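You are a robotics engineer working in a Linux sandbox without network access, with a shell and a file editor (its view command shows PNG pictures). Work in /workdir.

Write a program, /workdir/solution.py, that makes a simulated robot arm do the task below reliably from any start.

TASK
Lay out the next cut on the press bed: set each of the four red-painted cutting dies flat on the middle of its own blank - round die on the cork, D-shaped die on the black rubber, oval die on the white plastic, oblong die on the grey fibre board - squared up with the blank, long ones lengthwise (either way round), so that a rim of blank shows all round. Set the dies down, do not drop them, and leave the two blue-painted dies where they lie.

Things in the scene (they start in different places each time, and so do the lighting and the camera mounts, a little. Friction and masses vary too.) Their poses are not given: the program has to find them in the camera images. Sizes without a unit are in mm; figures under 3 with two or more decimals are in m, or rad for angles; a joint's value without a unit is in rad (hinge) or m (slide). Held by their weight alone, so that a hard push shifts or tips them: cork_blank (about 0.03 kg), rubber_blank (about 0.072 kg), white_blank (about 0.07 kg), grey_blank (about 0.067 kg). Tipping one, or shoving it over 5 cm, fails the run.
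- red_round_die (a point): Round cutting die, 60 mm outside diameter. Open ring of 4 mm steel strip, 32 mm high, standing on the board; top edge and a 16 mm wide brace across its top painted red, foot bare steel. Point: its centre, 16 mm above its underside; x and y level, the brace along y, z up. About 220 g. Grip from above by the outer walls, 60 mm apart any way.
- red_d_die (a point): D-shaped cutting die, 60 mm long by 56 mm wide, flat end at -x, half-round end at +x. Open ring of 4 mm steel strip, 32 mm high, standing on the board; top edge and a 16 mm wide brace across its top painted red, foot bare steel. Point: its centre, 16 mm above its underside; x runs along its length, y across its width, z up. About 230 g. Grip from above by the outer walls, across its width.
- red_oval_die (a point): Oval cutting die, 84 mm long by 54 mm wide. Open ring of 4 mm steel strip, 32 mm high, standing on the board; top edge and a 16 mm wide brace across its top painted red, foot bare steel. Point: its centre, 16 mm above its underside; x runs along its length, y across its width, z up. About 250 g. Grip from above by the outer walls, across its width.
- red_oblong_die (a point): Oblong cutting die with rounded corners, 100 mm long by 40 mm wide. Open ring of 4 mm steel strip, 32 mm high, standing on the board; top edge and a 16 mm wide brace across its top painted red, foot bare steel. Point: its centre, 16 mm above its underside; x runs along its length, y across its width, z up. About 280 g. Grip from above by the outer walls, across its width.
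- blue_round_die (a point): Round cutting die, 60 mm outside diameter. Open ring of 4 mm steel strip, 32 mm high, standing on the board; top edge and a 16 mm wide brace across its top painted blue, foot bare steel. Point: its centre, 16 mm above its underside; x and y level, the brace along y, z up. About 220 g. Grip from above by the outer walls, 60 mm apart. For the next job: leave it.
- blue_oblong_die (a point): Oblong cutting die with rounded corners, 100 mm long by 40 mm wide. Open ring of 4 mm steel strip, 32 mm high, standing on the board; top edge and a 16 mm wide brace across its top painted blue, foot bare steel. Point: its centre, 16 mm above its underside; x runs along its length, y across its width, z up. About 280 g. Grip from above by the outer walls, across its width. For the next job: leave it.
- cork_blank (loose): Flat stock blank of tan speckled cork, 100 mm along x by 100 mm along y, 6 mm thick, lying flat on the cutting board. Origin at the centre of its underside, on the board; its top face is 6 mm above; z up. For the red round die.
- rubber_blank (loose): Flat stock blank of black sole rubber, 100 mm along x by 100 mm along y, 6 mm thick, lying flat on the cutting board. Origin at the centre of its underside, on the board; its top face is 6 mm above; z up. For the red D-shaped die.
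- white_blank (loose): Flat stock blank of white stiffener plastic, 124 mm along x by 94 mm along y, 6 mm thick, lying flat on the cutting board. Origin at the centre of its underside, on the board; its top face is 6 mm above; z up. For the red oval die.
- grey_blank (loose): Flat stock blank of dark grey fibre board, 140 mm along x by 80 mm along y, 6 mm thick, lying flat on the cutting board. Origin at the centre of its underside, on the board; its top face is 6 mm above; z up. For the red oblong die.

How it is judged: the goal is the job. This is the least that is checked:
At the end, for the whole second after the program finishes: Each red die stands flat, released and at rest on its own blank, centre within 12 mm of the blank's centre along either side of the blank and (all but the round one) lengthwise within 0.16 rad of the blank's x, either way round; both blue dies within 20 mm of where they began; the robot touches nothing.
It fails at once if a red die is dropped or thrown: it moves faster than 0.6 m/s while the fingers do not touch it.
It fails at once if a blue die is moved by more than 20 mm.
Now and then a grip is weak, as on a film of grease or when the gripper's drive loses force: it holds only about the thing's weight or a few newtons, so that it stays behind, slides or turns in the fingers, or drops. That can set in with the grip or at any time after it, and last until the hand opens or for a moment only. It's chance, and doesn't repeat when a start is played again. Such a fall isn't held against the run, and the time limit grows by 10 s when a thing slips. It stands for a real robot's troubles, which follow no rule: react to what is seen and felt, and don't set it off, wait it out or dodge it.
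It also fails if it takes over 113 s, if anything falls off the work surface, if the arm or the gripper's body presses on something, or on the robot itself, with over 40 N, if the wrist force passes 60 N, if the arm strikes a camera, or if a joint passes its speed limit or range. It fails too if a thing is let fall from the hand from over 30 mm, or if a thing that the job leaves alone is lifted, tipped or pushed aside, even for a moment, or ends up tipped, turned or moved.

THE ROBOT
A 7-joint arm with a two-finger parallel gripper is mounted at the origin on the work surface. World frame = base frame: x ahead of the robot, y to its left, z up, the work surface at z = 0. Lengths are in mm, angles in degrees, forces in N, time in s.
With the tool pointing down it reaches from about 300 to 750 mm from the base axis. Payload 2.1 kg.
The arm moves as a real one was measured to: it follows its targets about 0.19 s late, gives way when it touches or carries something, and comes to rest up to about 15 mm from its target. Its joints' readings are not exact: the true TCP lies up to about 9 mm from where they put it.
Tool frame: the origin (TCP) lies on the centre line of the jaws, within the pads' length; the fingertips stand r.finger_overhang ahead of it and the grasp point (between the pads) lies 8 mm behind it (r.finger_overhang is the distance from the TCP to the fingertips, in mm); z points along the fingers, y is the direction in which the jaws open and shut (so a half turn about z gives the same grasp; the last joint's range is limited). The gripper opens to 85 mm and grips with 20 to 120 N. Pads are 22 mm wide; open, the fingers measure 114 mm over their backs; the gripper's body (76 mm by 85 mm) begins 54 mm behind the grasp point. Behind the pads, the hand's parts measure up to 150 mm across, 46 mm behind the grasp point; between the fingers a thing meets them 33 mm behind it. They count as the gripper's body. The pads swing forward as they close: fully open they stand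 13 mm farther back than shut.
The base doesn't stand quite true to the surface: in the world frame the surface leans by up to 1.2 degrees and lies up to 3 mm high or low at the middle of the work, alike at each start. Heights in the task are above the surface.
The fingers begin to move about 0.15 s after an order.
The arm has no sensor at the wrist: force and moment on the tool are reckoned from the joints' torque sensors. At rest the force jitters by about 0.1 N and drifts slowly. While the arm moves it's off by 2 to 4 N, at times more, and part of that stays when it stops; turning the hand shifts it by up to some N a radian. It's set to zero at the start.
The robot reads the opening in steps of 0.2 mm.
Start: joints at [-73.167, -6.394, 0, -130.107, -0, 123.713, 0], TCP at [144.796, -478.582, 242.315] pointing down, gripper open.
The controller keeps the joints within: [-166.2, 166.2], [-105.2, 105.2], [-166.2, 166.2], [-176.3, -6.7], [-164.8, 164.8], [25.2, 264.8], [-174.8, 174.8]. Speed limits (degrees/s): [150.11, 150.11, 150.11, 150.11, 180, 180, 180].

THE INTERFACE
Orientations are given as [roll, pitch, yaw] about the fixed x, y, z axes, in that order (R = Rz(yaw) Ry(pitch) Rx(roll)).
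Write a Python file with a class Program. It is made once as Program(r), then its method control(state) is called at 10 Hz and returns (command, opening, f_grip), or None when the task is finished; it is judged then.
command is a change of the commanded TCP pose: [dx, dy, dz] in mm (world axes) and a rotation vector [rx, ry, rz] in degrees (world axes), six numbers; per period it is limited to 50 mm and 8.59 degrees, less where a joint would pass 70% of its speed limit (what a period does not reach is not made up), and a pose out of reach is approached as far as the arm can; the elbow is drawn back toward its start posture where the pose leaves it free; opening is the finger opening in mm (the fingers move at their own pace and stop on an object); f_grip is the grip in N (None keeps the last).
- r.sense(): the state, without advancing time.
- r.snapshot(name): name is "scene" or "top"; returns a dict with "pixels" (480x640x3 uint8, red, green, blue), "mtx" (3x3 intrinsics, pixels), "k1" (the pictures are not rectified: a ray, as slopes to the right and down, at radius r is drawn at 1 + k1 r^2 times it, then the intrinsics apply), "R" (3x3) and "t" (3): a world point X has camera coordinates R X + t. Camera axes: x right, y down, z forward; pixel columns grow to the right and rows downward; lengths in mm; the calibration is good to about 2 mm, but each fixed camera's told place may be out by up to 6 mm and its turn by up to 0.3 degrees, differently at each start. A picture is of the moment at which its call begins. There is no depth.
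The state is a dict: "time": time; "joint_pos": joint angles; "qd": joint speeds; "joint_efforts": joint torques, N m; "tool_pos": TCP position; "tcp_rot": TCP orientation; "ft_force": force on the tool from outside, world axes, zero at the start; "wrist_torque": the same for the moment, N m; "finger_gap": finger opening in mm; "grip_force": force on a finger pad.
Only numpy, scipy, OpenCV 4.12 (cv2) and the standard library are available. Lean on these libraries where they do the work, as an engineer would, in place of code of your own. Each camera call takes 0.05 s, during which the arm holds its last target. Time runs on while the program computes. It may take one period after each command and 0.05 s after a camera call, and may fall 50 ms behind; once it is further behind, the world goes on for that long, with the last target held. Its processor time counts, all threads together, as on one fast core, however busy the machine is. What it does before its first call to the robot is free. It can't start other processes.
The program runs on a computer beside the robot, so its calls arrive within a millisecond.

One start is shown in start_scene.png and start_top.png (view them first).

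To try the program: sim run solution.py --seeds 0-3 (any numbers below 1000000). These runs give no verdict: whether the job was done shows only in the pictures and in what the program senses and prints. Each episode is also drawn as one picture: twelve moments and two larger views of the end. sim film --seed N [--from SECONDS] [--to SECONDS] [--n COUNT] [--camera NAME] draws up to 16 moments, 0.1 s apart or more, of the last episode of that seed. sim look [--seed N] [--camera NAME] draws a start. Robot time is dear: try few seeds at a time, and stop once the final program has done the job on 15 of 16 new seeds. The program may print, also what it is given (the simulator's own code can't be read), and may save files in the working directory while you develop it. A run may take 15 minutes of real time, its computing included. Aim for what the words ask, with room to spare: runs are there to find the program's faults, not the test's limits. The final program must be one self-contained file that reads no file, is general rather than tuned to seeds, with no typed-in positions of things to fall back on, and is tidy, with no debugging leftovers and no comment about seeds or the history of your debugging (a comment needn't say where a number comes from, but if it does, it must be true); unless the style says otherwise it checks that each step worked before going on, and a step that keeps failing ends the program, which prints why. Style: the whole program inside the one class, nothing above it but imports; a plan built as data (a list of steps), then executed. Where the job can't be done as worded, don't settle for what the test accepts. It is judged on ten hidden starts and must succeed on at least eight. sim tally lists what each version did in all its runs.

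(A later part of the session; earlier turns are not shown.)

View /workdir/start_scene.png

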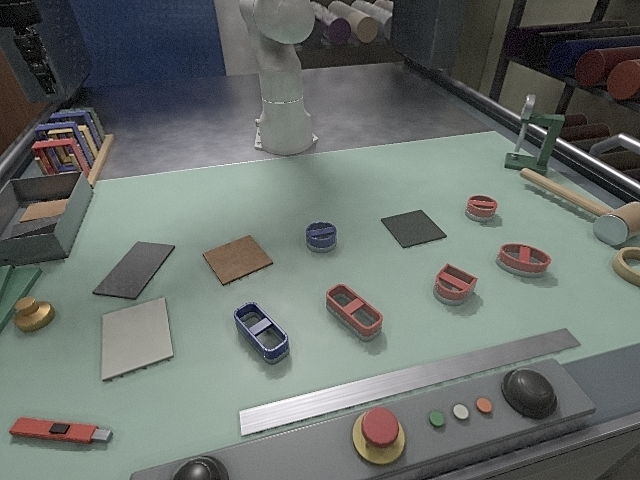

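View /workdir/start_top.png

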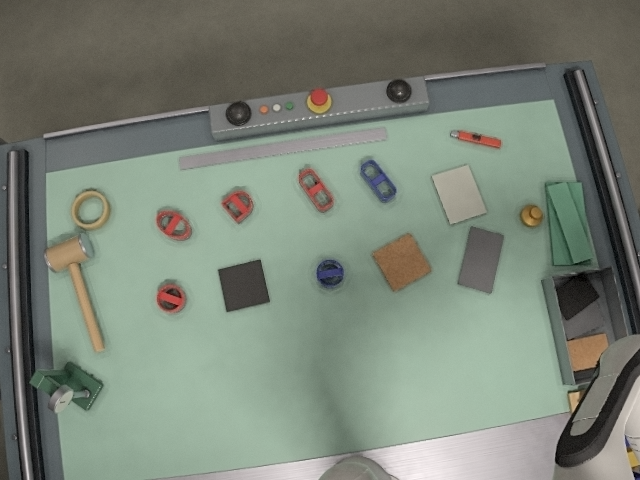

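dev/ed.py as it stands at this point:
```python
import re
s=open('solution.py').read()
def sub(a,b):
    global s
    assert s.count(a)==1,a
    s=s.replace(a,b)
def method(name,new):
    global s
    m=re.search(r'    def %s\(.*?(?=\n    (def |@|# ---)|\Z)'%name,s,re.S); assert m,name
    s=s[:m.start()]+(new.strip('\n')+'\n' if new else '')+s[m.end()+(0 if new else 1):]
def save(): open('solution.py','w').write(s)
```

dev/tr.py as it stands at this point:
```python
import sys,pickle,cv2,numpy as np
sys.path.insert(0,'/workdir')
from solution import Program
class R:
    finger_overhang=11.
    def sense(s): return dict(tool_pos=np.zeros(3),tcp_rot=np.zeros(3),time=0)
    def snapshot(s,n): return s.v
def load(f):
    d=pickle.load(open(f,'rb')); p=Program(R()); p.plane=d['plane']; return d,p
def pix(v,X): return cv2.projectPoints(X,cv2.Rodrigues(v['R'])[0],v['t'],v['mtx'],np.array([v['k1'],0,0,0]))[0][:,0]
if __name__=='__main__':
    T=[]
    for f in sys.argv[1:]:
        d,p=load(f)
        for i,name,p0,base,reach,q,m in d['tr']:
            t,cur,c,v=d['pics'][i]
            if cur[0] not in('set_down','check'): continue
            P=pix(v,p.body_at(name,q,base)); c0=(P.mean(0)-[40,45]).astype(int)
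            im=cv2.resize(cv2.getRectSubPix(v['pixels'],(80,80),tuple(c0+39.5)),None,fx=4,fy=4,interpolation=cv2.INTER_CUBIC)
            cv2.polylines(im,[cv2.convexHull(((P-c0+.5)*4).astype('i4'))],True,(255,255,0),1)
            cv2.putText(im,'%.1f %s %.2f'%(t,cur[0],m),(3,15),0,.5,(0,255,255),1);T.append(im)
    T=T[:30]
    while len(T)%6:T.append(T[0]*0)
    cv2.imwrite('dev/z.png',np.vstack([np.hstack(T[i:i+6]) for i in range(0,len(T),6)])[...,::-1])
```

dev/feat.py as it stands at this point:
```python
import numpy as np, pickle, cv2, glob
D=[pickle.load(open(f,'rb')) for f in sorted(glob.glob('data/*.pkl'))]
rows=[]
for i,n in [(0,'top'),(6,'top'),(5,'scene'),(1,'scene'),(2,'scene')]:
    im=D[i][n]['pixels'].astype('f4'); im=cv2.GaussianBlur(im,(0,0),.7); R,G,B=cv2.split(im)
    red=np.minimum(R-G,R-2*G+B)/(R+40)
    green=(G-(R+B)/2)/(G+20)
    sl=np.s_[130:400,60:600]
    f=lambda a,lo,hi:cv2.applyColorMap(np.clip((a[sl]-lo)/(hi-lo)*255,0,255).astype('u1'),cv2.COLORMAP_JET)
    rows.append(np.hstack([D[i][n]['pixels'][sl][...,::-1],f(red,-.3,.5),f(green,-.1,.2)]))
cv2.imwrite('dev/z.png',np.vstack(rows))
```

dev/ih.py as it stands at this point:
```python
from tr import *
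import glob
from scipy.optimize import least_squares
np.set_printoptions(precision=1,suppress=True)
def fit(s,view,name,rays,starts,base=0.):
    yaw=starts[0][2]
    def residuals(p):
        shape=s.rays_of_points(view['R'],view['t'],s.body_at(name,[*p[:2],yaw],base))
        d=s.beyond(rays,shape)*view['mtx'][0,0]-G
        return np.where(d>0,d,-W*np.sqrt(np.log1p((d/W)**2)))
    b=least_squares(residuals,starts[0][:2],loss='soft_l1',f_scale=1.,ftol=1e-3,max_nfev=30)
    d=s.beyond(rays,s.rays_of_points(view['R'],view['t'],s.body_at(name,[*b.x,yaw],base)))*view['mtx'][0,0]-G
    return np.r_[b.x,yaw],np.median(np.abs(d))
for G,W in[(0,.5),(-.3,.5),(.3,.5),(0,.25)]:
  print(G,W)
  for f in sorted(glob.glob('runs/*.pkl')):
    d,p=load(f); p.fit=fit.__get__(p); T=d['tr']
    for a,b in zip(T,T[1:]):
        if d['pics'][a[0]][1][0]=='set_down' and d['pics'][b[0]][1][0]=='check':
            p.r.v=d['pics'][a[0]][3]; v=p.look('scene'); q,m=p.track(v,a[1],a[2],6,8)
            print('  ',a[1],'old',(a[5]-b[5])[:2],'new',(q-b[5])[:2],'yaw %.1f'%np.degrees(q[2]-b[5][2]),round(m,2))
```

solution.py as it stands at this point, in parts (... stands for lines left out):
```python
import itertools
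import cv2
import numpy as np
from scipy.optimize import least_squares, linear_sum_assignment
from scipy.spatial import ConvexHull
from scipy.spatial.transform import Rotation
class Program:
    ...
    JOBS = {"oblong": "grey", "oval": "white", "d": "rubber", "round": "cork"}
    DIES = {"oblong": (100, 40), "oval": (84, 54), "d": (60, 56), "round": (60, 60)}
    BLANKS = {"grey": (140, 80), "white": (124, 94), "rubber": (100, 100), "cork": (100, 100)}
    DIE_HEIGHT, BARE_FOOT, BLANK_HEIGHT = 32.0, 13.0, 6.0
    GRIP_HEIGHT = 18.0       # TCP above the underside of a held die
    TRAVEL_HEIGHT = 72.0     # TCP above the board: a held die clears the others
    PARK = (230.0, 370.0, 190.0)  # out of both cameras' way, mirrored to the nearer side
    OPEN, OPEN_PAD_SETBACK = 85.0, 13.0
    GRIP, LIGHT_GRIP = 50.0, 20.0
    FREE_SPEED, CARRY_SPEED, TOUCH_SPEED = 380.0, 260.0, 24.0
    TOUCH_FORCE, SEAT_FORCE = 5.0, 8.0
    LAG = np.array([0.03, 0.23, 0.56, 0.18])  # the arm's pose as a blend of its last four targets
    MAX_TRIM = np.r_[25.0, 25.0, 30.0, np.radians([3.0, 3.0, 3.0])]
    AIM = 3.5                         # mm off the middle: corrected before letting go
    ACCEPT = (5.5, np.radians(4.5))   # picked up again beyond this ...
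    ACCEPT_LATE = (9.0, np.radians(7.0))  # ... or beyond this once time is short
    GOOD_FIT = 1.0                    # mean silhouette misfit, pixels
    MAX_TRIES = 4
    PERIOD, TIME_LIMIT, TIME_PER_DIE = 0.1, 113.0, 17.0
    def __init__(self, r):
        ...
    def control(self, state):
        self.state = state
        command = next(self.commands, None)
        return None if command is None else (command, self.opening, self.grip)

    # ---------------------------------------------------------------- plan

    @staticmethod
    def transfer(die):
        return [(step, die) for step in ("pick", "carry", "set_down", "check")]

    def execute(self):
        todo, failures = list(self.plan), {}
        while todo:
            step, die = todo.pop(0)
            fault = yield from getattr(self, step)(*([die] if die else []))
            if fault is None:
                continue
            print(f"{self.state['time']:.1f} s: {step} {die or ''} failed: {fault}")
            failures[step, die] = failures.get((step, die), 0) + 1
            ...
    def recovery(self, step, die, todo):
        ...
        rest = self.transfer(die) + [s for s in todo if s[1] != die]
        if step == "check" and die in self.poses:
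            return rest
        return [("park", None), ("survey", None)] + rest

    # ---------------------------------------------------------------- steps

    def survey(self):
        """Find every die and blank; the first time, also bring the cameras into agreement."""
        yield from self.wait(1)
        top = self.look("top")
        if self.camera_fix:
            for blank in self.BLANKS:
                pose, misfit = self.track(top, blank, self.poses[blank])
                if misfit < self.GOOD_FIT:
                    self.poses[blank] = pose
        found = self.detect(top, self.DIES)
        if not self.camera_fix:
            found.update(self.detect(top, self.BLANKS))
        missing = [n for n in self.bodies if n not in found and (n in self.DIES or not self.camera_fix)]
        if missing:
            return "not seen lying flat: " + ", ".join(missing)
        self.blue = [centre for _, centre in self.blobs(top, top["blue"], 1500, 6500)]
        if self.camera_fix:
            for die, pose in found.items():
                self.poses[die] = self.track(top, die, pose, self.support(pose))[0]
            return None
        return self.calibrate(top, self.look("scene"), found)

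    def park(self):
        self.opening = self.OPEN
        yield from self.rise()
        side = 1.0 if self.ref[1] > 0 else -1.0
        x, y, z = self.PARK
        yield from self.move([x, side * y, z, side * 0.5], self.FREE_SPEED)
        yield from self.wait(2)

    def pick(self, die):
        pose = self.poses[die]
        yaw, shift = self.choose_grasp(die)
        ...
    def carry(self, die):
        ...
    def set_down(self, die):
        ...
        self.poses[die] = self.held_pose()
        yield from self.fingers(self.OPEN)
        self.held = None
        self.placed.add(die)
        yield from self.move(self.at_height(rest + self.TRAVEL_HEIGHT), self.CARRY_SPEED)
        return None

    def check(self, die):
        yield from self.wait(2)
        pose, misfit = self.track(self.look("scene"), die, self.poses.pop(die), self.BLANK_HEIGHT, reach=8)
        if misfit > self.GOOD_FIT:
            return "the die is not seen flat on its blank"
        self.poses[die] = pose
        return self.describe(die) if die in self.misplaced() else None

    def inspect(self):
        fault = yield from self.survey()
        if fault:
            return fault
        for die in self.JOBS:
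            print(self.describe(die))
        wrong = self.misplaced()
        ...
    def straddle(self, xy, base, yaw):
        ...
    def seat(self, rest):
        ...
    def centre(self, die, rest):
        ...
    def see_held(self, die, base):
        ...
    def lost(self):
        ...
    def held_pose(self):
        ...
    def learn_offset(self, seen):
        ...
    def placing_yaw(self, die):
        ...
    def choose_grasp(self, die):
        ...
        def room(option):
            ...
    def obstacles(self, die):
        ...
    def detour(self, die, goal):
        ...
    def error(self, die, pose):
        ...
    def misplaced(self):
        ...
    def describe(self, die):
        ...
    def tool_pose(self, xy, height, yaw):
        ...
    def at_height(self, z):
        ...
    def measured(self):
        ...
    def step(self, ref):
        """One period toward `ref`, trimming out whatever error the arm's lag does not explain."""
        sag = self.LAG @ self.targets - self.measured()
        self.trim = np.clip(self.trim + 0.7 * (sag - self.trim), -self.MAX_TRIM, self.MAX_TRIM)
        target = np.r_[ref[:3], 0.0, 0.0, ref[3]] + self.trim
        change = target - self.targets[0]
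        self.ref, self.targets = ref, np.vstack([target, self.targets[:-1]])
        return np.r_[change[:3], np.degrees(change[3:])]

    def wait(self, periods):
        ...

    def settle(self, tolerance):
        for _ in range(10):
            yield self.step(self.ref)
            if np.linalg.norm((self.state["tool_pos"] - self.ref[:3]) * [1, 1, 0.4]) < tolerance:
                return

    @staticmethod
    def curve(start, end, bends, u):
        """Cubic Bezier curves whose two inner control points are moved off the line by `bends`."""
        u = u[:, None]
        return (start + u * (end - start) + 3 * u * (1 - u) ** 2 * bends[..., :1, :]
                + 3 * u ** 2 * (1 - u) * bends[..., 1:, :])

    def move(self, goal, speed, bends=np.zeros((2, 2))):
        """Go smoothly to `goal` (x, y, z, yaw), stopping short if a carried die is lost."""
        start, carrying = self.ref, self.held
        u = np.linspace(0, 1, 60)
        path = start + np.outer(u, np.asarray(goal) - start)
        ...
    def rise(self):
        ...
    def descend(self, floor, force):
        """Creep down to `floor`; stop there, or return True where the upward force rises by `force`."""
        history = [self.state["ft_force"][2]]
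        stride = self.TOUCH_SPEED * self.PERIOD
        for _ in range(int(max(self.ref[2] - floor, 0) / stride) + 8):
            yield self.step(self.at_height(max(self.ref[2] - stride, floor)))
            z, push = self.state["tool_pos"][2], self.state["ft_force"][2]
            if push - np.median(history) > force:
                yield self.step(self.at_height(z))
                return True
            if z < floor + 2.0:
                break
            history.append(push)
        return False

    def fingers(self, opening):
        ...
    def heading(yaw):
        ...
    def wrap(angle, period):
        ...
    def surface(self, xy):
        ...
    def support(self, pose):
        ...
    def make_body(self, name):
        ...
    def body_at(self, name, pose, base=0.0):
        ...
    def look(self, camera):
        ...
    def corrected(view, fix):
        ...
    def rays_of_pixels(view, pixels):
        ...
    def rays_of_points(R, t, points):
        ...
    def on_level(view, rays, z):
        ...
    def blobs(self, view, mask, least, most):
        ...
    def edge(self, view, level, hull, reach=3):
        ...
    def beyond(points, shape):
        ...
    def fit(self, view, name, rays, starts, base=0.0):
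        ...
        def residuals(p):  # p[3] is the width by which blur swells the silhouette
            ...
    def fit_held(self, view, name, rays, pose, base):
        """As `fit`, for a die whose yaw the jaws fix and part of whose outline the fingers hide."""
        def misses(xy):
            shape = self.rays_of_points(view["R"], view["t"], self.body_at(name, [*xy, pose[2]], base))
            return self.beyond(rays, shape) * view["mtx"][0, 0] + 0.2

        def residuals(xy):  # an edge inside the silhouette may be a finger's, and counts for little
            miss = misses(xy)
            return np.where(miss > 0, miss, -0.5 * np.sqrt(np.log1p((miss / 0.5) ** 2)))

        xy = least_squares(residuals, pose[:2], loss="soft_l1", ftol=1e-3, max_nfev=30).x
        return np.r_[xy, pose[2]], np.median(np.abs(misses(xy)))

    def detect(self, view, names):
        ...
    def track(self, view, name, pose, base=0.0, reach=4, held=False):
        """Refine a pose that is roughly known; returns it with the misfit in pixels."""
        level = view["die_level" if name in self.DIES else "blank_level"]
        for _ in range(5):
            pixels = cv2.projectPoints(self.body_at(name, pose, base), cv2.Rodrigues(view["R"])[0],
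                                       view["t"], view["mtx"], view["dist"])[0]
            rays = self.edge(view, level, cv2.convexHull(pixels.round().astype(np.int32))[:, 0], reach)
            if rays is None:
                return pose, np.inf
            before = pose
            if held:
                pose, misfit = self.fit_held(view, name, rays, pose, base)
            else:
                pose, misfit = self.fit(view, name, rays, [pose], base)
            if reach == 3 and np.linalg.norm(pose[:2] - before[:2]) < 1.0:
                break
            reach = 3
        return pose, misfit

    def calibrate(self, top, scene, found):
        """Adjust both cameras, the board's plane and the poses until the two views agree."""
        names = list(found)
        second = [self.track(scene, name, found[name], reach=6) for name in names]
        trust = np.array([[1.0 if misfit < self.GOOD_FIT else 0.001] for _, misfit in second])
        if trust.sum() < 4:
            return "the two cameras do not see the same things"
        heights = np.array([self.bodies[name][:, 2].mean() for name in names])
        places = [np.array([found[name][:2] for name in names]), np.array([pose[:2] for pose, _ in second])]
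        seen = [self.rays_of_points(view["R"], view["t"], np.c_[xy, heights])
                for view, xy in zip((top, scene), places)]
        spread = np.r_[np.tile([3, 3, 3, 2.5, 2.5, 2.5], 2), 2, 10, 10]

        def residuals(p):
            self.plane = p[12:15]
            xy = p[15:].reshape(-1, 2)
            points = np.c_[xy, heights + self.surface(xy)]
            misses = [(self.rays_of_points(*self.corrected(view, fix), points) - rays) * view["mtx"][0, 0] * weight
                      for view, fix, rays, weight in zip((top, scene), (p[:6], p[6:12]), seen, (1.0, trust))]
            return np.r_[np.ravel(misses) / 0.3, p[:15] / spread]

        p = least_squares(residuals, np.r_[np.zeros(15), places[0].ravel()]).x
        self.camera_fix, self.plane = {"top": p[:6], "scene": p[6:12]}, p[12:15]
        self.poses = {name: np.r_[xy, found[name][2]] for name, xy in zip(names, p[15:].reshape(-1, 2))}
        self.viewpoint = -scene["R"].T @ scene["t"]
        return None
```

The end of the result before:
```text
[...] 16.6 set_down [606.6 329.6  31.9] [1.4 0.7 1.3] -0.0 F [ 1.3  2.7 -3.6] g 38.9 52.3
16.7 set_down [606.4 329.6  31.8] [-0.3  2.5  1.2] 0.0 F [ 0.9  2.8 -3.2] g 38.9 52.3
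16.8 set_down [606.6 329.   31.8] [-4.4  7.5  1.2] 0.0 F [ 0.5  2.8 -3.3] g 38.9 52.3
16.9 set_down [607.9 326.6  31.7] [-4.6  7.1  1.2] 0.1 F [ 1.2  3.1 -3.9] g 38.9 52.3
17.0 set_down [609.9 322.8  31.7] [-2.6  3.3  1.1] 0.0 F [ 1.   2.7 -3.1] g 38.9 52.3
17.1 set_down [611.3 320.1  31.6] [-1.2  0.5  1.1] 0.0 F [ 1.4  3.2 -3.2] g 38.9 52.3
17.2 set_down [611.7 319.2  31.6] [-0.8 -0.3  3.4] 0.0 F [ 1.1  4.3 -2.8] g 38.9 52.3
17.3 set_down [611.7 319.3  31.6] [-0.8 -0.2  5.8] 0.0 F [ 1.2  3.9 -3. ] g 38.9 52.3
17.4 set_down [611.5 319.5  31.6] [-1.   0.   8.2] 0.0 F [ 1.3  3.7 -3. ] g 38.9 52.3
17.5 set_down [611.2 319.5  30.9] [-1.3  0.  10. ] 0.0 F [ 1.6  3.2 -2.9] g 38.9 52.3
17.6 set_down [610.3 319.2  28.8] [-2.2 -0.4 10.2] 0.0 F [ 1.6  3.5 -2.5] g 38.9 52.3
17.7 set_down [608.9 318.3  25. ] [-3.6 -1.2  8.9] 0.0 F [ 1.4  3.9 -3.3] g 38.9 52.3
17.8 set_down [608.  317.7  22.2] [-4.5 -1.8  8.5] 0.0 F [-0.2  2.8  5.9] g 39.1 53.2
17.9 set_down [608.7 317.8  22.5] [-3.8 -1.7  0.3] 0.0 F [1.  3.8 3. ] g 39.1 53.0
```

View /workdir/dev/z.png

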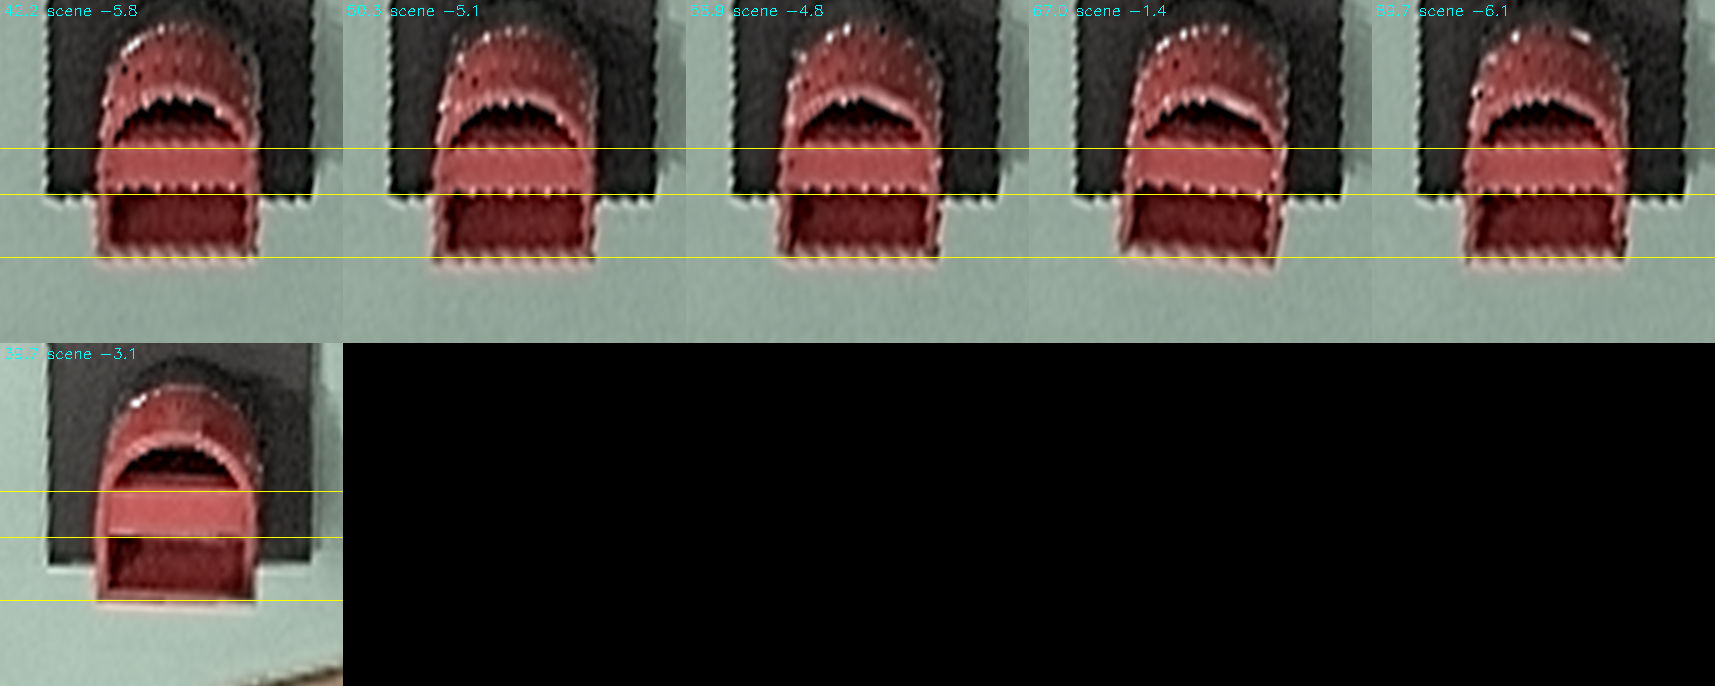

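```bash
cd /workdir; cat > dev/e2.py <<'E'
from ed import *
sub("    def calibrate(",'''    def align_to_brace(self, view, die, pose, base=0.0):
        """Refine the yaw of a nearly round die: find the direction along which its brace is sharpest."""
        if die not in ("d", "oval"):
            return pose
        half = self.DIES[die][1] / 2 - 9.0
        x, y = np.meshgrid(np.arange(-13.0, 13.5), np.linspace(-half, half, 19))
        yaws = pose[2] + np.radians(np.arange(-14, 15))
        grids = [pose[:2] + np.outer(x, self.heading(yaw)) + np.outer(y, self.heading(yaw + np.pi / 2))
                 for yaw in yaws]
        xy = np.vstack(grids)
        pixels = self.pixels_of_points(view, np.c_[xy, self.surface(xy) + base + self.DIE_HEIGHT])
        strips = cv2.remap(view["pixels"].astype(np.float32), pixels.reshape(-1, x.shape[1], 2), None,
                           cv2.INTER_CUBIC).reshape(len(yaws), *x.shape, 3)
        sharpness = (np.diff(strips.mean(axis=1), axis=1) ** 2).sum(axis=(1, 2))
        weights = np.maximum(sharpness - 0.8 * sharpness.max(), 0)
        return np.r_[pose[:2], np.average(yaws, weights=weights)]

    def calibrate(''')
sub('''    @staticmethod
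    def on_level(''','''    @staticmethod
    def pixels_of_points(view, points):
        pixels = cv2.projectPoints(points, cv2.Rodrigues(view["R"])[0], view["t"], view["mtx"], view["dist"])[0]
        return pixels.astype(np.float32)

    @staticmethod
    def on_level(''')
sub('''cv2.projectPoints(self.body_at(name, pose, base), cv2.Rodrigues(view["R"])[0],
                                       view["t"], view["mtx"], view["dist"])[0]''','self.pixels_of_points(view, self.body_at(name, pose, base))')
save()
E
python3 dev/e2.py; cat > dev/br.py <<'E'
from tr import *
import glob
np.set_printoptions(precision=1,suppress=True)
for f in sorted(glob.glob('data/*.pkl')):
    d=pickle.load(open(f,'rb')); p=Program(R()); p.r.snapshot=lambda n:d[n]
    top=p.look('top'); print(p.calibrate(top,p.look('scene'),{**p.detect(top,p.DIES),**p.detect(top,p.BLANKS)}) or '',end='')
    for k in('d','oval'):
        o=[]
        for c in('top','scene'):
            v=p.look(c); q=p.track(v,k,p.poses[k])[0]; o+=[q[2],p.align_to_brace(v,k,q)[2]]
        print(k,'topH topB sceneH sceneB',np.degrees(o-o[1]),end='  ')
    print()
for f in sorted(glob.glob('runs/*.pkl')):
    d,p=load(f); p.poses=d['poses']
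    for i,name,p0,base,reach,q,m in d['tr']:
        t,cur,c,v=d['pics'][i]
        if name in('d','oval') and cur[0] in('check','inspect'):
            p.r.v=v; print(name,round(t),c,np.degrees([p.error(name,q)[1],p.error(name,p.align_to_brace(p.look(c),name,q,6))[1]]),end='; ')
    print()
E
python3 dev/br.py
```

```text
d topH topB sceneH sceneB [1.2 0.  0.7 0.3]  oval topH topB sceneH sceneB [-1.1  0.  -6.3  0.3]  
d topH topB sceneH sceneB [-0.8  0.   0.5 -0. ]  oval topH topB sceneH sceneB [-4.2  0.  -5.1 -2.2]  
d topH topB sceneH sceneB [-2.6  0.  -4.6 -2.8]  oval topH topB sceneH sceneB [-1.5  0.  -1.2  1.8]  
d topH topB sceneH sceneB [-0.7  0.   0.7 -0.7]  oval topH topB sceneH sceneB [ 0.9  0.  -2.5 -0.3]  
d topH topB sceneH sceneB [-4.4  0.  -8.2 -4.1]  oval topH topB sceneH sceneB [-4.   0.  -6.4 -3.2]  
d topH topB sceneH sceneB [-1.9  0.  -2.3 -1.8]  oval topH topB sceneH sceneB [-0.1  0.  -2.7  0.2]  
d topH topB sceneH sceneB [-2.1  0.  -0.6 -1.3]  oval topH topB sceneH sceneB [-0.6  0.  -1.6 -0.9]  
d topH topB sceneH sceneB [0.9 0.  0.8 0.6]  oval topH topB sceneH sceneB [-0.   0.  -3.7  0.7]  
oval 43 scene [-0.6 -0.5]; d 63 scene [0.9 0.7]; 
oval 48 scene [-12.3 -16.8]; oval 61 scene [-10.3 -18.2]; oval 75 scene [-10.2 -17.9]; oval 90 scene [-11.4 -18.5]; 
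oval 28 scene [ 2.6 -2.4]; d 40 scene [-3.1  1.4]; 
oval 34 scene [-0.6 -2.3]; d 46 scene [2.  0.7]; 
oval 32 scene [-0.5  1.7]; d 42 scene [-5.8 -0.9]; d 50 scene [-5.1  0. ]; d 59 scene [-4.8  0.4]; d 67 scene [-1.4  5.7]; d 90 scene [-6.1 -1.4];
```

```bash
cd /workdir; cat > dev/e3.py <<'E'
from ed import *
method("survey",'''
    def survey(self):
        """Find every die and blank; the first time, also bring the cameras into agreement."""
        yield from self.wait(1)
        top, scene = self.look("top"), self.look("scene")
        found = self.detect(top, self.DIES)
        for blank in self.BLANKS if self.camera_fix else ():
            pose, misfit = self.track(top, blank, self.poses[blank])
            found[blank] = pose if misfit < self.GOOD_FIT else self.poses[blank]
        if not self.camera_fix:
            found.update(self.detect(top, self.BLANKS))
        missing = [name for name in self.bodies if name not in found]
        if missing:
            return "not seen lying flat: " + ", ".join(missing)
        self.blue = [centre for _, centre in self.blobs(top, top["blue"], 1500, 6500)]
        if self.camera_fix:
            self.poses = found
            for die in self.DIES:
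                self.poses[die] = self.track(top, die, found[die], self.support(found[die]))[0]
        elif not self.calibrate(top, scene, found):
            return "the two cameras do not see the same things"
        else:
            scene["R"], scene["t"] = self.corrected(scene, self.camera_fix["scene"])
        for die in self.DIES:
            pose = self.poses[die]
            self.poses[die] = (pose + self.align_to_brace(scene, die, pose, self.support(pose))) / 2
        return None
''')
sub('''            return "the two cameras do not see the same things"
        heights''','''            return False
        heights''')
sub('''@ scene["t"]
        return None''','''@ scene["t"]
        return True''')
method("check",'''
    def check(self, die):
        yield from self.wait(2)
        scene = self.look("scene")
        pose, misfit = self.track(scene, die, self.poses.pop(die), self.BLANK_HEIGHT, reach=8)
        if misfit > self.GOOD_FIT:
            return "the die is not seen flat on its blank"
        self.poses[die] = self.align_to_brace(scene, die, pose, self.BLANK_HEIGHT)
        return self.describe(die) if die in self.misplaced() else None
''')
sub("np.median(np.abs(misses(xy)))","np.percentile(np.abs(misses(xy)), 35)")
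sub("self.trim + 0.7 *","self.trim + 0.55 *")
save()
E
python3 dev/e3.py; cat solution.py dev/tail.py > dev/dbg.py; sim run dev/dbg.py --seeds 4-9
```

```text
seed 4: ran (53.6 s, 0.4 s of it while the program computed)
  peaks (forces smoothed over 0.04 s; joint_speed as a share of its limit): {'wrist_N': 10.4, 'joint_speed': 0.47}
  printed:
      12.5 ('set_down', 'oblong') seen-guess [-0.8  8. ] err [ 0.3 -9. ] 0.0 fit 0.44 dz 9.1 gh 19.6 off [ 0.   0.  -1.9]
      14.2 ('set_down', 'oblong') seen-guess [0.9 3.2] err [-1.1 -1.3] 0.0 fit 0.26 dz 0.3 gh 19.6 off [-1.8 -5.  -1.9]
      15.8 ('check', 'oblong') seen-guess [0.6 2.4] err [-1.1 -1.9] -0.2 fit 0.35 dz  gh 19.6 off [-2.3 -6.4 -1.9]
      24.3 ('set_down', 'oval') seen-guess [ 0.6 -0.4] err [-0.6  1. ] 0.0 fit 0.28 dz 8.9 gh 17.4 off [-2.3 -6.4 -1.9]
      25.7 ('set_down', 'oval') seen-guess [ 0.3 -0. ] err [-0.9 -0.3] 0.0 fit 0.42 dz 0.1 gh 17.4 off [-2.6 -6.2 -1.9]
      27.2 ('check', 'oval') seen-guess [-0.8 -0.1] err [-0.1 -0.2] -0.1 fit 0.39 dz  gh 17.4 off [-2.6 -6.1 -1.9]
      35.4 ('set_down', 'd') seen-guess [-3.7 -0.7] err [3.8 1.1] 0.0 fit 0.55 dz 9.1 gh 17.4 off [-2.6 -6.1 -1.9]
      36.9 ('set_down', 'd') seen-guess [ 1.3 -2.4] err [-1.1  2. ] 0.0 fit 0.41 dz -0.8 gh 17.4 off [-2.7 -6.  -1.9]
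      38.4 ('check', 'd') seen-guess [ 0.2 -3. ] err [-1.4  3.1] 0.7 fit 0.35 dz  gh 17.4 off [-2.8 -5.6 -1.9]
      46.9 ('set_down', 'round') seen-guess [-1.2  0.9] err [ 1.4 -0.9] 0.0 fit 0.16 dz 9.0 gh 17.0 off [-2.8 -5.6 -1.9]
      48.3 ('set_down', 'round') seen-guess [0.4 0.6] err [ 0.5 -0.2] 0.0 fit 0.18 dz -0.6 gh 17.0 off [-3.  -5.6 -1.9]
      49.7 ('check', 'round') seen-guess [-0.1 -0. ] err [0.8 0.3] 0.0 fit 0.64 dz  gh 17.0 off [-3.1 -5.7 -1.9]
    oblong die: 2.7 mm and 0.0 degrees off
    oval die: 1.7 mm and 1.0 degrees off
    d die: 1.3 mm and 0.7 degrees off
    round die: 1.7 mm and 0.0 degrees off
    All four dies are on their blanks.
    end 52.1 /workdir/runs/r7402621989.pkl plane [ 0.5 -5.4 -4.6]
seed 5: ran (52.56 s, 0.36 s of it while the program computed)
  peaks (forces smoothed over 0.04 s; joint_speed as a share of its limit): {'wrist_N': 10.85, 'joint_speed': 0.48}
  printed:
      11.8 ('set_down', 'oblong') seen-guess [2.9 5.9] err [-2.8 -5.6] 0.0 fit 0.53 dz 9.1 gh 19.6 off [ 0.   0.  -1.2]
      14.1 ('set_down', 'oblong') seen-guess [2.3 2.2] err [ 1.2 -0.6] 0.0 fit 0.55 dz -0.6 gh 19.6 off [-0.5 -4.5 -1.2]
      15.7 ('check', 'oblong') seen-guess [-1.   1.4] err [ 2.3 -0.6] 0.9 fit 0.59 dz  gh 19.6 off [-0.6 -5.6 -1.2]
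      23.2 ('set_down', 'oval') seen-guess [-0.4  0.2] err [0.4 0.4] 0.0 fit 0.33 dz 9.1 gh 17.7 off [-0.6 -5.6 -1.2]
      24.5 ('set_down', 'oval') seen-guess [ 0.5 -0.1] err [-0.2  0.3] 0.0 fit 0.28 dz -0.1 gh 17.7 off [-0.4 -5.6 -1.2]
      26.0 ('check', 'oval') seen-guess [-0.6 -0.2] err [0.5 0.3] 2.4 fit 0.51 dz  gh 17.7 off [-0.5 -5.6 -1.2]
      34.2 ('set_down', 'd') seen-guess [-1.4 -1.3] err [0.2 0.7] 0.0 fit 0.39 dz 9.0 gh 17.2 off [-0.5 -5.6 -1.2]
      35.5 ('set_down', 'd') seen-guess [ 0.2 -2.7] err [-0.   2.5] 0.0 fit 0.33 dz -1.0 gh 17.2 off [ 0.4 -5.3 -1.2]
      37.0 ('check', 'd') seen-guess [-1.1 -3. ] err [0.4 3.8] 2.7 fit 0.33 dz  gh 17.2 off [ 1.3 -4.9 -1.2]
      45.5 ('set_down', 'round') seen-guess [2.7 1.3] err [-3.4 -1.5] 0.0 fit 0.32 dz 9.1 gh 18.6 off [ 1.3 -4.9 -1.2]
      47.7 ('set_down', 'round') seen-guess [1.3 0.4] err [-1.1 -0.2] 0.0 fit 0.18 dz -0.6 gh 18.6 off [ 1.4 -5.  -1.2]
      49.1 ('check', 'round') seen-guess [-1.  -0.2] err [-0.1  0. ] 0.0 fit 0.56 dz  gh 18.6 off [ 1.4 -5.  -1.2]
    oblong die: 4.1 mm and 0.5 degrees off
    oval die: 1.5 mm and 0.3 degrees off
    d die: 3.6 mm and 0.3 degrees off
    round die: 0.8 mm and 0.0 degrees off
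    All four dies are on their blanks.
    end 51.0 /workdir/runs/r7403359432.pkl plane [-0.2 -3.8 -6.4]
seed 6: ran (4.74 s, 0.34 s of it while the program computed)
  peaks (forces smoothed over 0.04 s; joint_speed as a share of its limit): {'wrist_N': 0.7, 'joint_speed': 0.21}
  printed:
    0.1 s: survey  failed: not seen lying flat: round
    1.9 s: survey  failed: not seen lying flat: oblong, oval
    2.6 s: survey  failed: not seen lying flat: oval
    3.3 s: survey  failed: not seen lying flat: oval
    Stopped: survey keeps failing.
    end 3.3 /workdir/runs/r7216602955.pkl plane [0. 0. 0.]
seed 7: ran (54.28 s, 0.38 s of it while the program computed)
  peaks (forces smoothed over 0.04 s; joint_speed as a share of its limit): {'wrist_N': 10.83, 'joint_speed': 0.4}
  printed:
      11.8 ('set_down', 'oblong') seen-guess [3.7 0.5] err [-4.6 -0.6] 0.0 fit 0.33 dz 9.2 gh 19.5 off [ 0.   0.  -2.2]
      13.8 ('set_down', 'oblong') seen-guess [ 1.7 -0.2] err [-0.2  0.4] 0.0 fit 0.36 dz -0.3 gh 19.5 off [-0.5 -1.3 -2.2]
      15.3 ('check', 'oblong') seen-guess [-0.9  1.2] err [ 0.9 -0.6] 1.6 fit 0.59 dz  gh 19.5 off [-0.6 -1.4 -2.2]
      23.0 ('set_down', 'oval') seen-guess [4.1 2.4] err [-6.  -3.1] 0.0 fit 0.3 dz 9.9 gh 18.0 off [-0.6 -1.4 -2.2]
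      25.2 ('set_down', 'oval') seen-guess [1.4 0.5] err [0.2 1. ] 0.0 fit 0.37 dz -0.1 gh 18.0 off [ 0.3 -2.  -2.2]
      26.8 ('check', 'oval') seen-guess [ 0.5 -0. ] err [-0.4  1.1] 3.5 fit 0.2 dz  gh 18.0 off [ 0.4 -2.1 -2.2]
      35.6 ('set_down', 'd') seen-guess [-3.2  5.3] err [ 2.6 -5.4] 0.0 fit 0.38 dz 8.9 gh 18.0 off [ 0.4 -2.1 -2.2]
      37.2 ('set_down', 'd') seen-guess [2.  3.3] err [-0.8  0.4] 0.0 fit 0.21 dz -0.5 gh 18.0 off [-0.4 -2.9 -2.2]
      38.6 ('check', 'd') seen-guess [0.6 3.1] err [-0.8  0.2] -1.1 fit 0.4 dz  gh 18.0 off [-1.  -3.4 -2.2]
      47.7 ('set_down', 'round') seen-guess [-4.5 -3.2] err [4.7 2.9] 0.0 fit 0.18 dz 9.2 gh 17.6 off [-1.  -3.4 -2.2]
      49.2 ('set_down', 'round') seen-guess [-1.1 -3.6] err [-1.1  0.9] 0.0 fit 0.24 dz -0.8 gh 17.6 off [ 1.7 -3.3 -2.2]
      50.7 ('check', 'round') seen-guess [-1.3 -1.8] err [-1.6  0.7] 0.0 fit 0.36 dz  gh 17.6 off [ 3.  -3.2 -2.2]
    oblong die: 2.2 mm and 0.7 degrees off
    oval die: 2.9 mm and 0.5 degrees off
    d die: 1.4 mm and 0.2 degrees off
    round die: 1.1 mm and 0.0 degrees off
    All four dies are on their blanks.
    end 52.7 /workdir/runs/r7409154851.pkl plane [-0.  -2.4 -6.4]
seed 8: ran (90.94 s, 0.69 s of it while the program computed)
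  peaks (forces smoothed over 0.04 s; joint_speed as a share of its limit): {'wrist_N': 13.99, 'joint_speed': 0.47}
  printed:
      12.6 ('set_down', 'oblong') seen-guess [5.  0.8] err [-6.1 -1.3] 0.0 fit 0.45 dz 9.4 gh 19.1 off [ 0.   0.  -1.8]
      14.9 ('set_down', 'oblong') seen-guess [ 0.6 -0.3] err [1.5 2.4] 0.0 fit 0.47 dz -0.3 gh 19.1 off [-0.9 -1.9 -1.8]
      16.4 ('check', 'oblong') seen-guess [-1.7  1. ] err [3.1 1.3] 0.2 fit 0.91 dz  gh 19.1 off [-0.8 -1.9 -1.8]
      23.7 ('set_down', 'oval') seen-guess [4.4 4.9] err [-6.5 -5.2] 0.0 fit 0.47 dz 9.7 gh 18.4 off [-0.8 -1.9 -1.8]
      26.0 ('set_down', 'oval') seen-guess [0.9 1.7] err [0.8 0.3] 0.0 fit 0.36 dz -0.7 gh 18.4 off [ 1.6 -3.7 -1.8]
      27.6 ('check', 'oval') seen-guess [-2.5 -2.6] err [3.1 3.9] 0.5 fit 0.51 dz  gh 18.4 off [ 2.1 -4.1 -1.8]
      35.1 ('set_down', 'd') seen-guess [2.1 2.8] err [-1.6 -2.7] 0.0 fit 0.27 dz 8.8 gh 17.6 off [ 2.1 -4.1 -1.8]
      36.3 ('set_down', 'd') seen-guess [2.5 2.5] err [-1.8 -0.2] 0.0 fit 0.26 dz -0.7 gh 17.6 off [ 1.7 -4.7 -1.8]
      37.7 ('check', 'd') seen-guess [0.9 3.3] err [-2.1 -1. ] 1.3 fit 0.38 dz  gh 17.6 off [ 1.3 -5.2 -1.8]
      45.2 ('set_down', 'round') seen-guess [-0.8  1.4] err [ 1.1 -0.7] 0.0 fit 0.16 dz 9.4 gh 18.1 off [ 1.3 -5.2 -1.8]
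      46.5 ('set_down', 'round') seen-guess [0.4 0.9] err [1.  0.4] 0.0 fit 0.21 dz -0.5 gh 18.1 off [ 1.7 -5.4 -1.8]
      48.0 ('check', 'round') seen-guess [-0.3  0.4] err [1.3 0.7] 0.0 fit 0.66 dz  gh 18.1 off [ 1.9 -5.5 -1.8]
    oblong die: 3.3 mm and 0.6 degrees off
    oval die: 7.0 mm and 0.5 degrees off
    d die: 1.1 mm and 0.3 degrees off
    round die: 1.2 mm and 0.0 degrees off
    50.1 s: inspect  failed: out of place: oval
      57.6 ('set_down', 'oval') seen-guess [5.5 1.1] err [-6.3 -1.6] 0.0 fit 0.4 dz 9.2 gh 18.5 off [ 1.9 -5.5 -1.8]
      59.9 ('set_down', 'oval') seen-guess [ 0.8 -0.7] err [0.9 0.9] 0.0 fit 0.44 dz -0.5 gh 18.5 off [ 1.9 -5.6 -1.8]
      61.4 ('check', 'oval') seen-guess [-2.4 -3.7] err [3.5 3.8] 0.2 fit 0.52 dz  gh 18.5 off [ 1.7 -5.5 -1.8]
    oblong die: 3.2 mm and 0.9 degrees off
    oval die: 6.2 mm and 0.5 degrees off
    d die: 1.0 mm and 0.3 degrees off
    round die: 1.3 mm and 0.0 degrees off
    63.6 s: inspect  failed: out of place: oval
      70.6 ('set_down', 'oval') seen-guess [5.5 0.8] err [-6.3 -1.2] 0.0 fit 0.42 dz 8.9 gh 17.9 off [ 1.7 -5.5 -1.8]
      72.8 ('set_down', 'oval') seen-guess [ 0.7 -1. ] err [1.3 0.7] 0.0 fit 0.38 dz -0.6 gh 17.9 off [ 1.7 -5.5 -1.8]
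      74.4 ('check', 'oval') seen-guess [-1.3 -3.6] err [2.7 3.3] 0.3 fit 0.51 dz  gh 17.9 off [ 1.5 -5.4 -1.8]
    oblong die: 3.2 mm and 0.9 degrees off
    oval die: 5.9 mm and 0.8 degrees off
    d die: 1.2 mm and 0.3 degrees off
    round die: 1.3 mm and 0.0 degrees off
    76.5 s: inspect  failed: out of place: oval
      83.5 ('set_down', 'oval') seen-guess [5.5 1.2] err [-6.3 -1.6] 0.0 fit 0.53 dz 9.2 gh 18.0 off [ 1.5 -5.4 -1.8]
      85.7 ('set_down', 'oval') seen-guess [ 1.5 -0.3] err [0.3 0.5] 0.0 fit 0.49 dz -0.6 gh 18.0 off [ 1.5 -5.4 -1.8]
      87.3 ('check', 'oval') seen-guess [-2.4 -3.8] err [2.8 3.7] 0.4 fit 0.5 dz  gh 18.0 off [ 1.5 -5.3 -1.8]
    oblong die: 3.3 mm and 0.5 degrees off
    oval die: 5.9 mm and 0.4 degrees off
    d die: 1.1 mm and 0.6 degrees off
    round die: 1.2 mm and 0.0 degrees off
    All four dies are on their blanks.
    end 89.4 /workdir/runs/r7607064264.pkl plane [-0.8 -3.6 -7.8]
seed 9: ran (77.47 s, 0.47 s of it while the program computed)
  peaks (forces smoothed over 0.04 s; joint_speed as a share of its limit): {'wrist_N': 12.85, 'joint_speed': 0.41}
  printed:
      13.2 ('set_down', 'oblong') seen-guess [8.9 3.5] err [-9.2 -3.5] 0.0 fit 0.47 dz 9.0 gh 18.7 off [ 0.   0.  -4.8]
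      15.3 ('set_down', 'oblong') seen-guess [-1.   1.6] err [ 4.1 -1.2] 0.0 fit 0.35 dz 3.2 gh 18.7 off [-1.5 -4.4 -4.8]
      16.9 ('set_down', 'oblong') seen-guess [-0.8  1.6] err [ 0.9 -0.2] 0.0 fit 0.62 dz 12.8 gh 18.7 off [-1.7 -4.8 -4.8]
      18.2 ('set_down', 'oblong') seen-guess [ 2.6 -0.3] err [0.9 0.3] 0.0 fit 0.38 dz 2.8 gh 18.7 off [-1.8 -5.2 -4.8]
      19.8 ('check', 'oblong') seen-guess [0.9 1.6] err [ 0.2 -0.8] 0.7 fit 0.6 dz  gh 18.7 off [-1.9 -5.3 -4.8]
      27.2 ('set_down', 'oval') seen-guess [1.5 2.8] err [-2.1 -2.8] 0.0 fit 0.21 dz 9.2 gh 18.0 off [-1.9 -5.3 -4.8]
      29.3 ('set_down', 'oval') seen-guess [1.1 0.8] err [-0.8 -0.1] 0.0 fit 0.27 dz 0.1 gh 18.0 off [-0.3 -6.  -4.8]
      30.8 ('check', 'oval') seen-guess [ 1.2 -0. ] err [-2.1  0.2] 0.4 fit 0.34 dz  gh 18.0 off [-0.2 -6.1 -4.8]
      40.9 ('set_down', 'd') seen-guess [-11.7   5.7] err [12.  -5.8] 0.0 fit 0.52 dz 9.1 gh 17.9 off [-0.2 -6.1 -4.8]
      42.5 ('set_down', 'd') seen-guess [ 6.8 -1.8] err [-6.6  6.3] 0.0 fit 0.48 dz -5.0 gh 17.9 off [ 0.1 -6.9 -4.8]
      44.1 ('set_down', 'd') seen-guess [-2.6 -0.6] err [-6.5  4. ] 0.0 fit 0.59 dz 4.4 gh 17.9 off [ 0.1 -6.7 -4.8]
      45.6 ('set_down', 'd') seen-guess [ 2.7 -1.3] err [1.8 3.3] 0.0 fit 0.36 dz -5.0 gh 17.9 off [ 0.  -6.6 -4.8]
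      47.2 ('set_down', 'd') seen-guess [-1.8 -1.1] err [-3.1 -0.5] 0.0 fit 0.56 dz 1.3 gh 17.9 off [-0.  -6.5 -4.8]
      49.4 ('set_down', 'd') seen-guess [2.2 0.1] err [3.6 2.1] 0.0 fit 0.55 dz -4.7 gh 17.9 off [-0.1 -6.4 -4.8]
      50.9 ('check', 'd') seen-guess [ 1.9 -0.1] err [1.7 2.4] 0.2 fit 0.34 dz  gh 17.9 off [-0.  -6.4 -4.8]
    56.6 s: carry round failed: the die slipped out of the fingers
      67.8 ('set_down', 'round') seen-guess [-2.5 -2.3] err [1.8 2.4] 0.0 fit 0.37 dz 8.5 gh 17.9 off [-0.  -6.4 -4.8]
      69.3 ('set_down', 'round') seen-guess [ 2.4 -4.2] err [-5.   1.3] 0.0 fit 0.25 dz -2.5 gh 17.9 off [ 1.1 -6.3 -4.8]
      70.8 ('set_down', 'round') seen-guess [-2.2 -1.5] err [-4.9  1. ] 0.0 fit 0.36 dz 7.6 gh 17.9 off [ 1.9 -6.2 -4.8]
      72.4 ('set_down', 'round') seen-guess [ 0.2 -1.9] err [0.5 0.6] 0.0 fit 0.19 dz -2.4 gh 17.9 off [ 2.5 -6.2 -4.8]
      73.8 ('check', 'round') seen-guess [-0.5 -0.7] err [0.4 0.1] 0.0 fit 0.31 dz  gh 17.9 off [ 2.8 -6.2 -4.8]
    oblong die: 1.2 mm and 0.2 degrees off
    oval die: 1.1 mm and 1.2 degrees off
    d die: 2.8 mm and 0.5 degrees off
    round die: 1.3 mm and 0.0 degrees off
    All four dies are on their blanks.
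    end 75.9 /workdir/runs/r7730876055.pkl plane [ 0.6 -0.4 -2. ]
seed 4 drawn, picture: /workdir/pics/film_20_4.png
seed 5 drawn, picture: /workdir/pics/film_20_5.png
seed 6 drawn, picture: /workdir/pics/film_20_6.png
seed 7 drawn, picture: /workdir/pics/film_20_7.png
seed 8 drawn, picture: /workdir/pics/film_20_8.png
seed 9 drawn, picture: /workdir/pics/film_20_9.png
6 run
```

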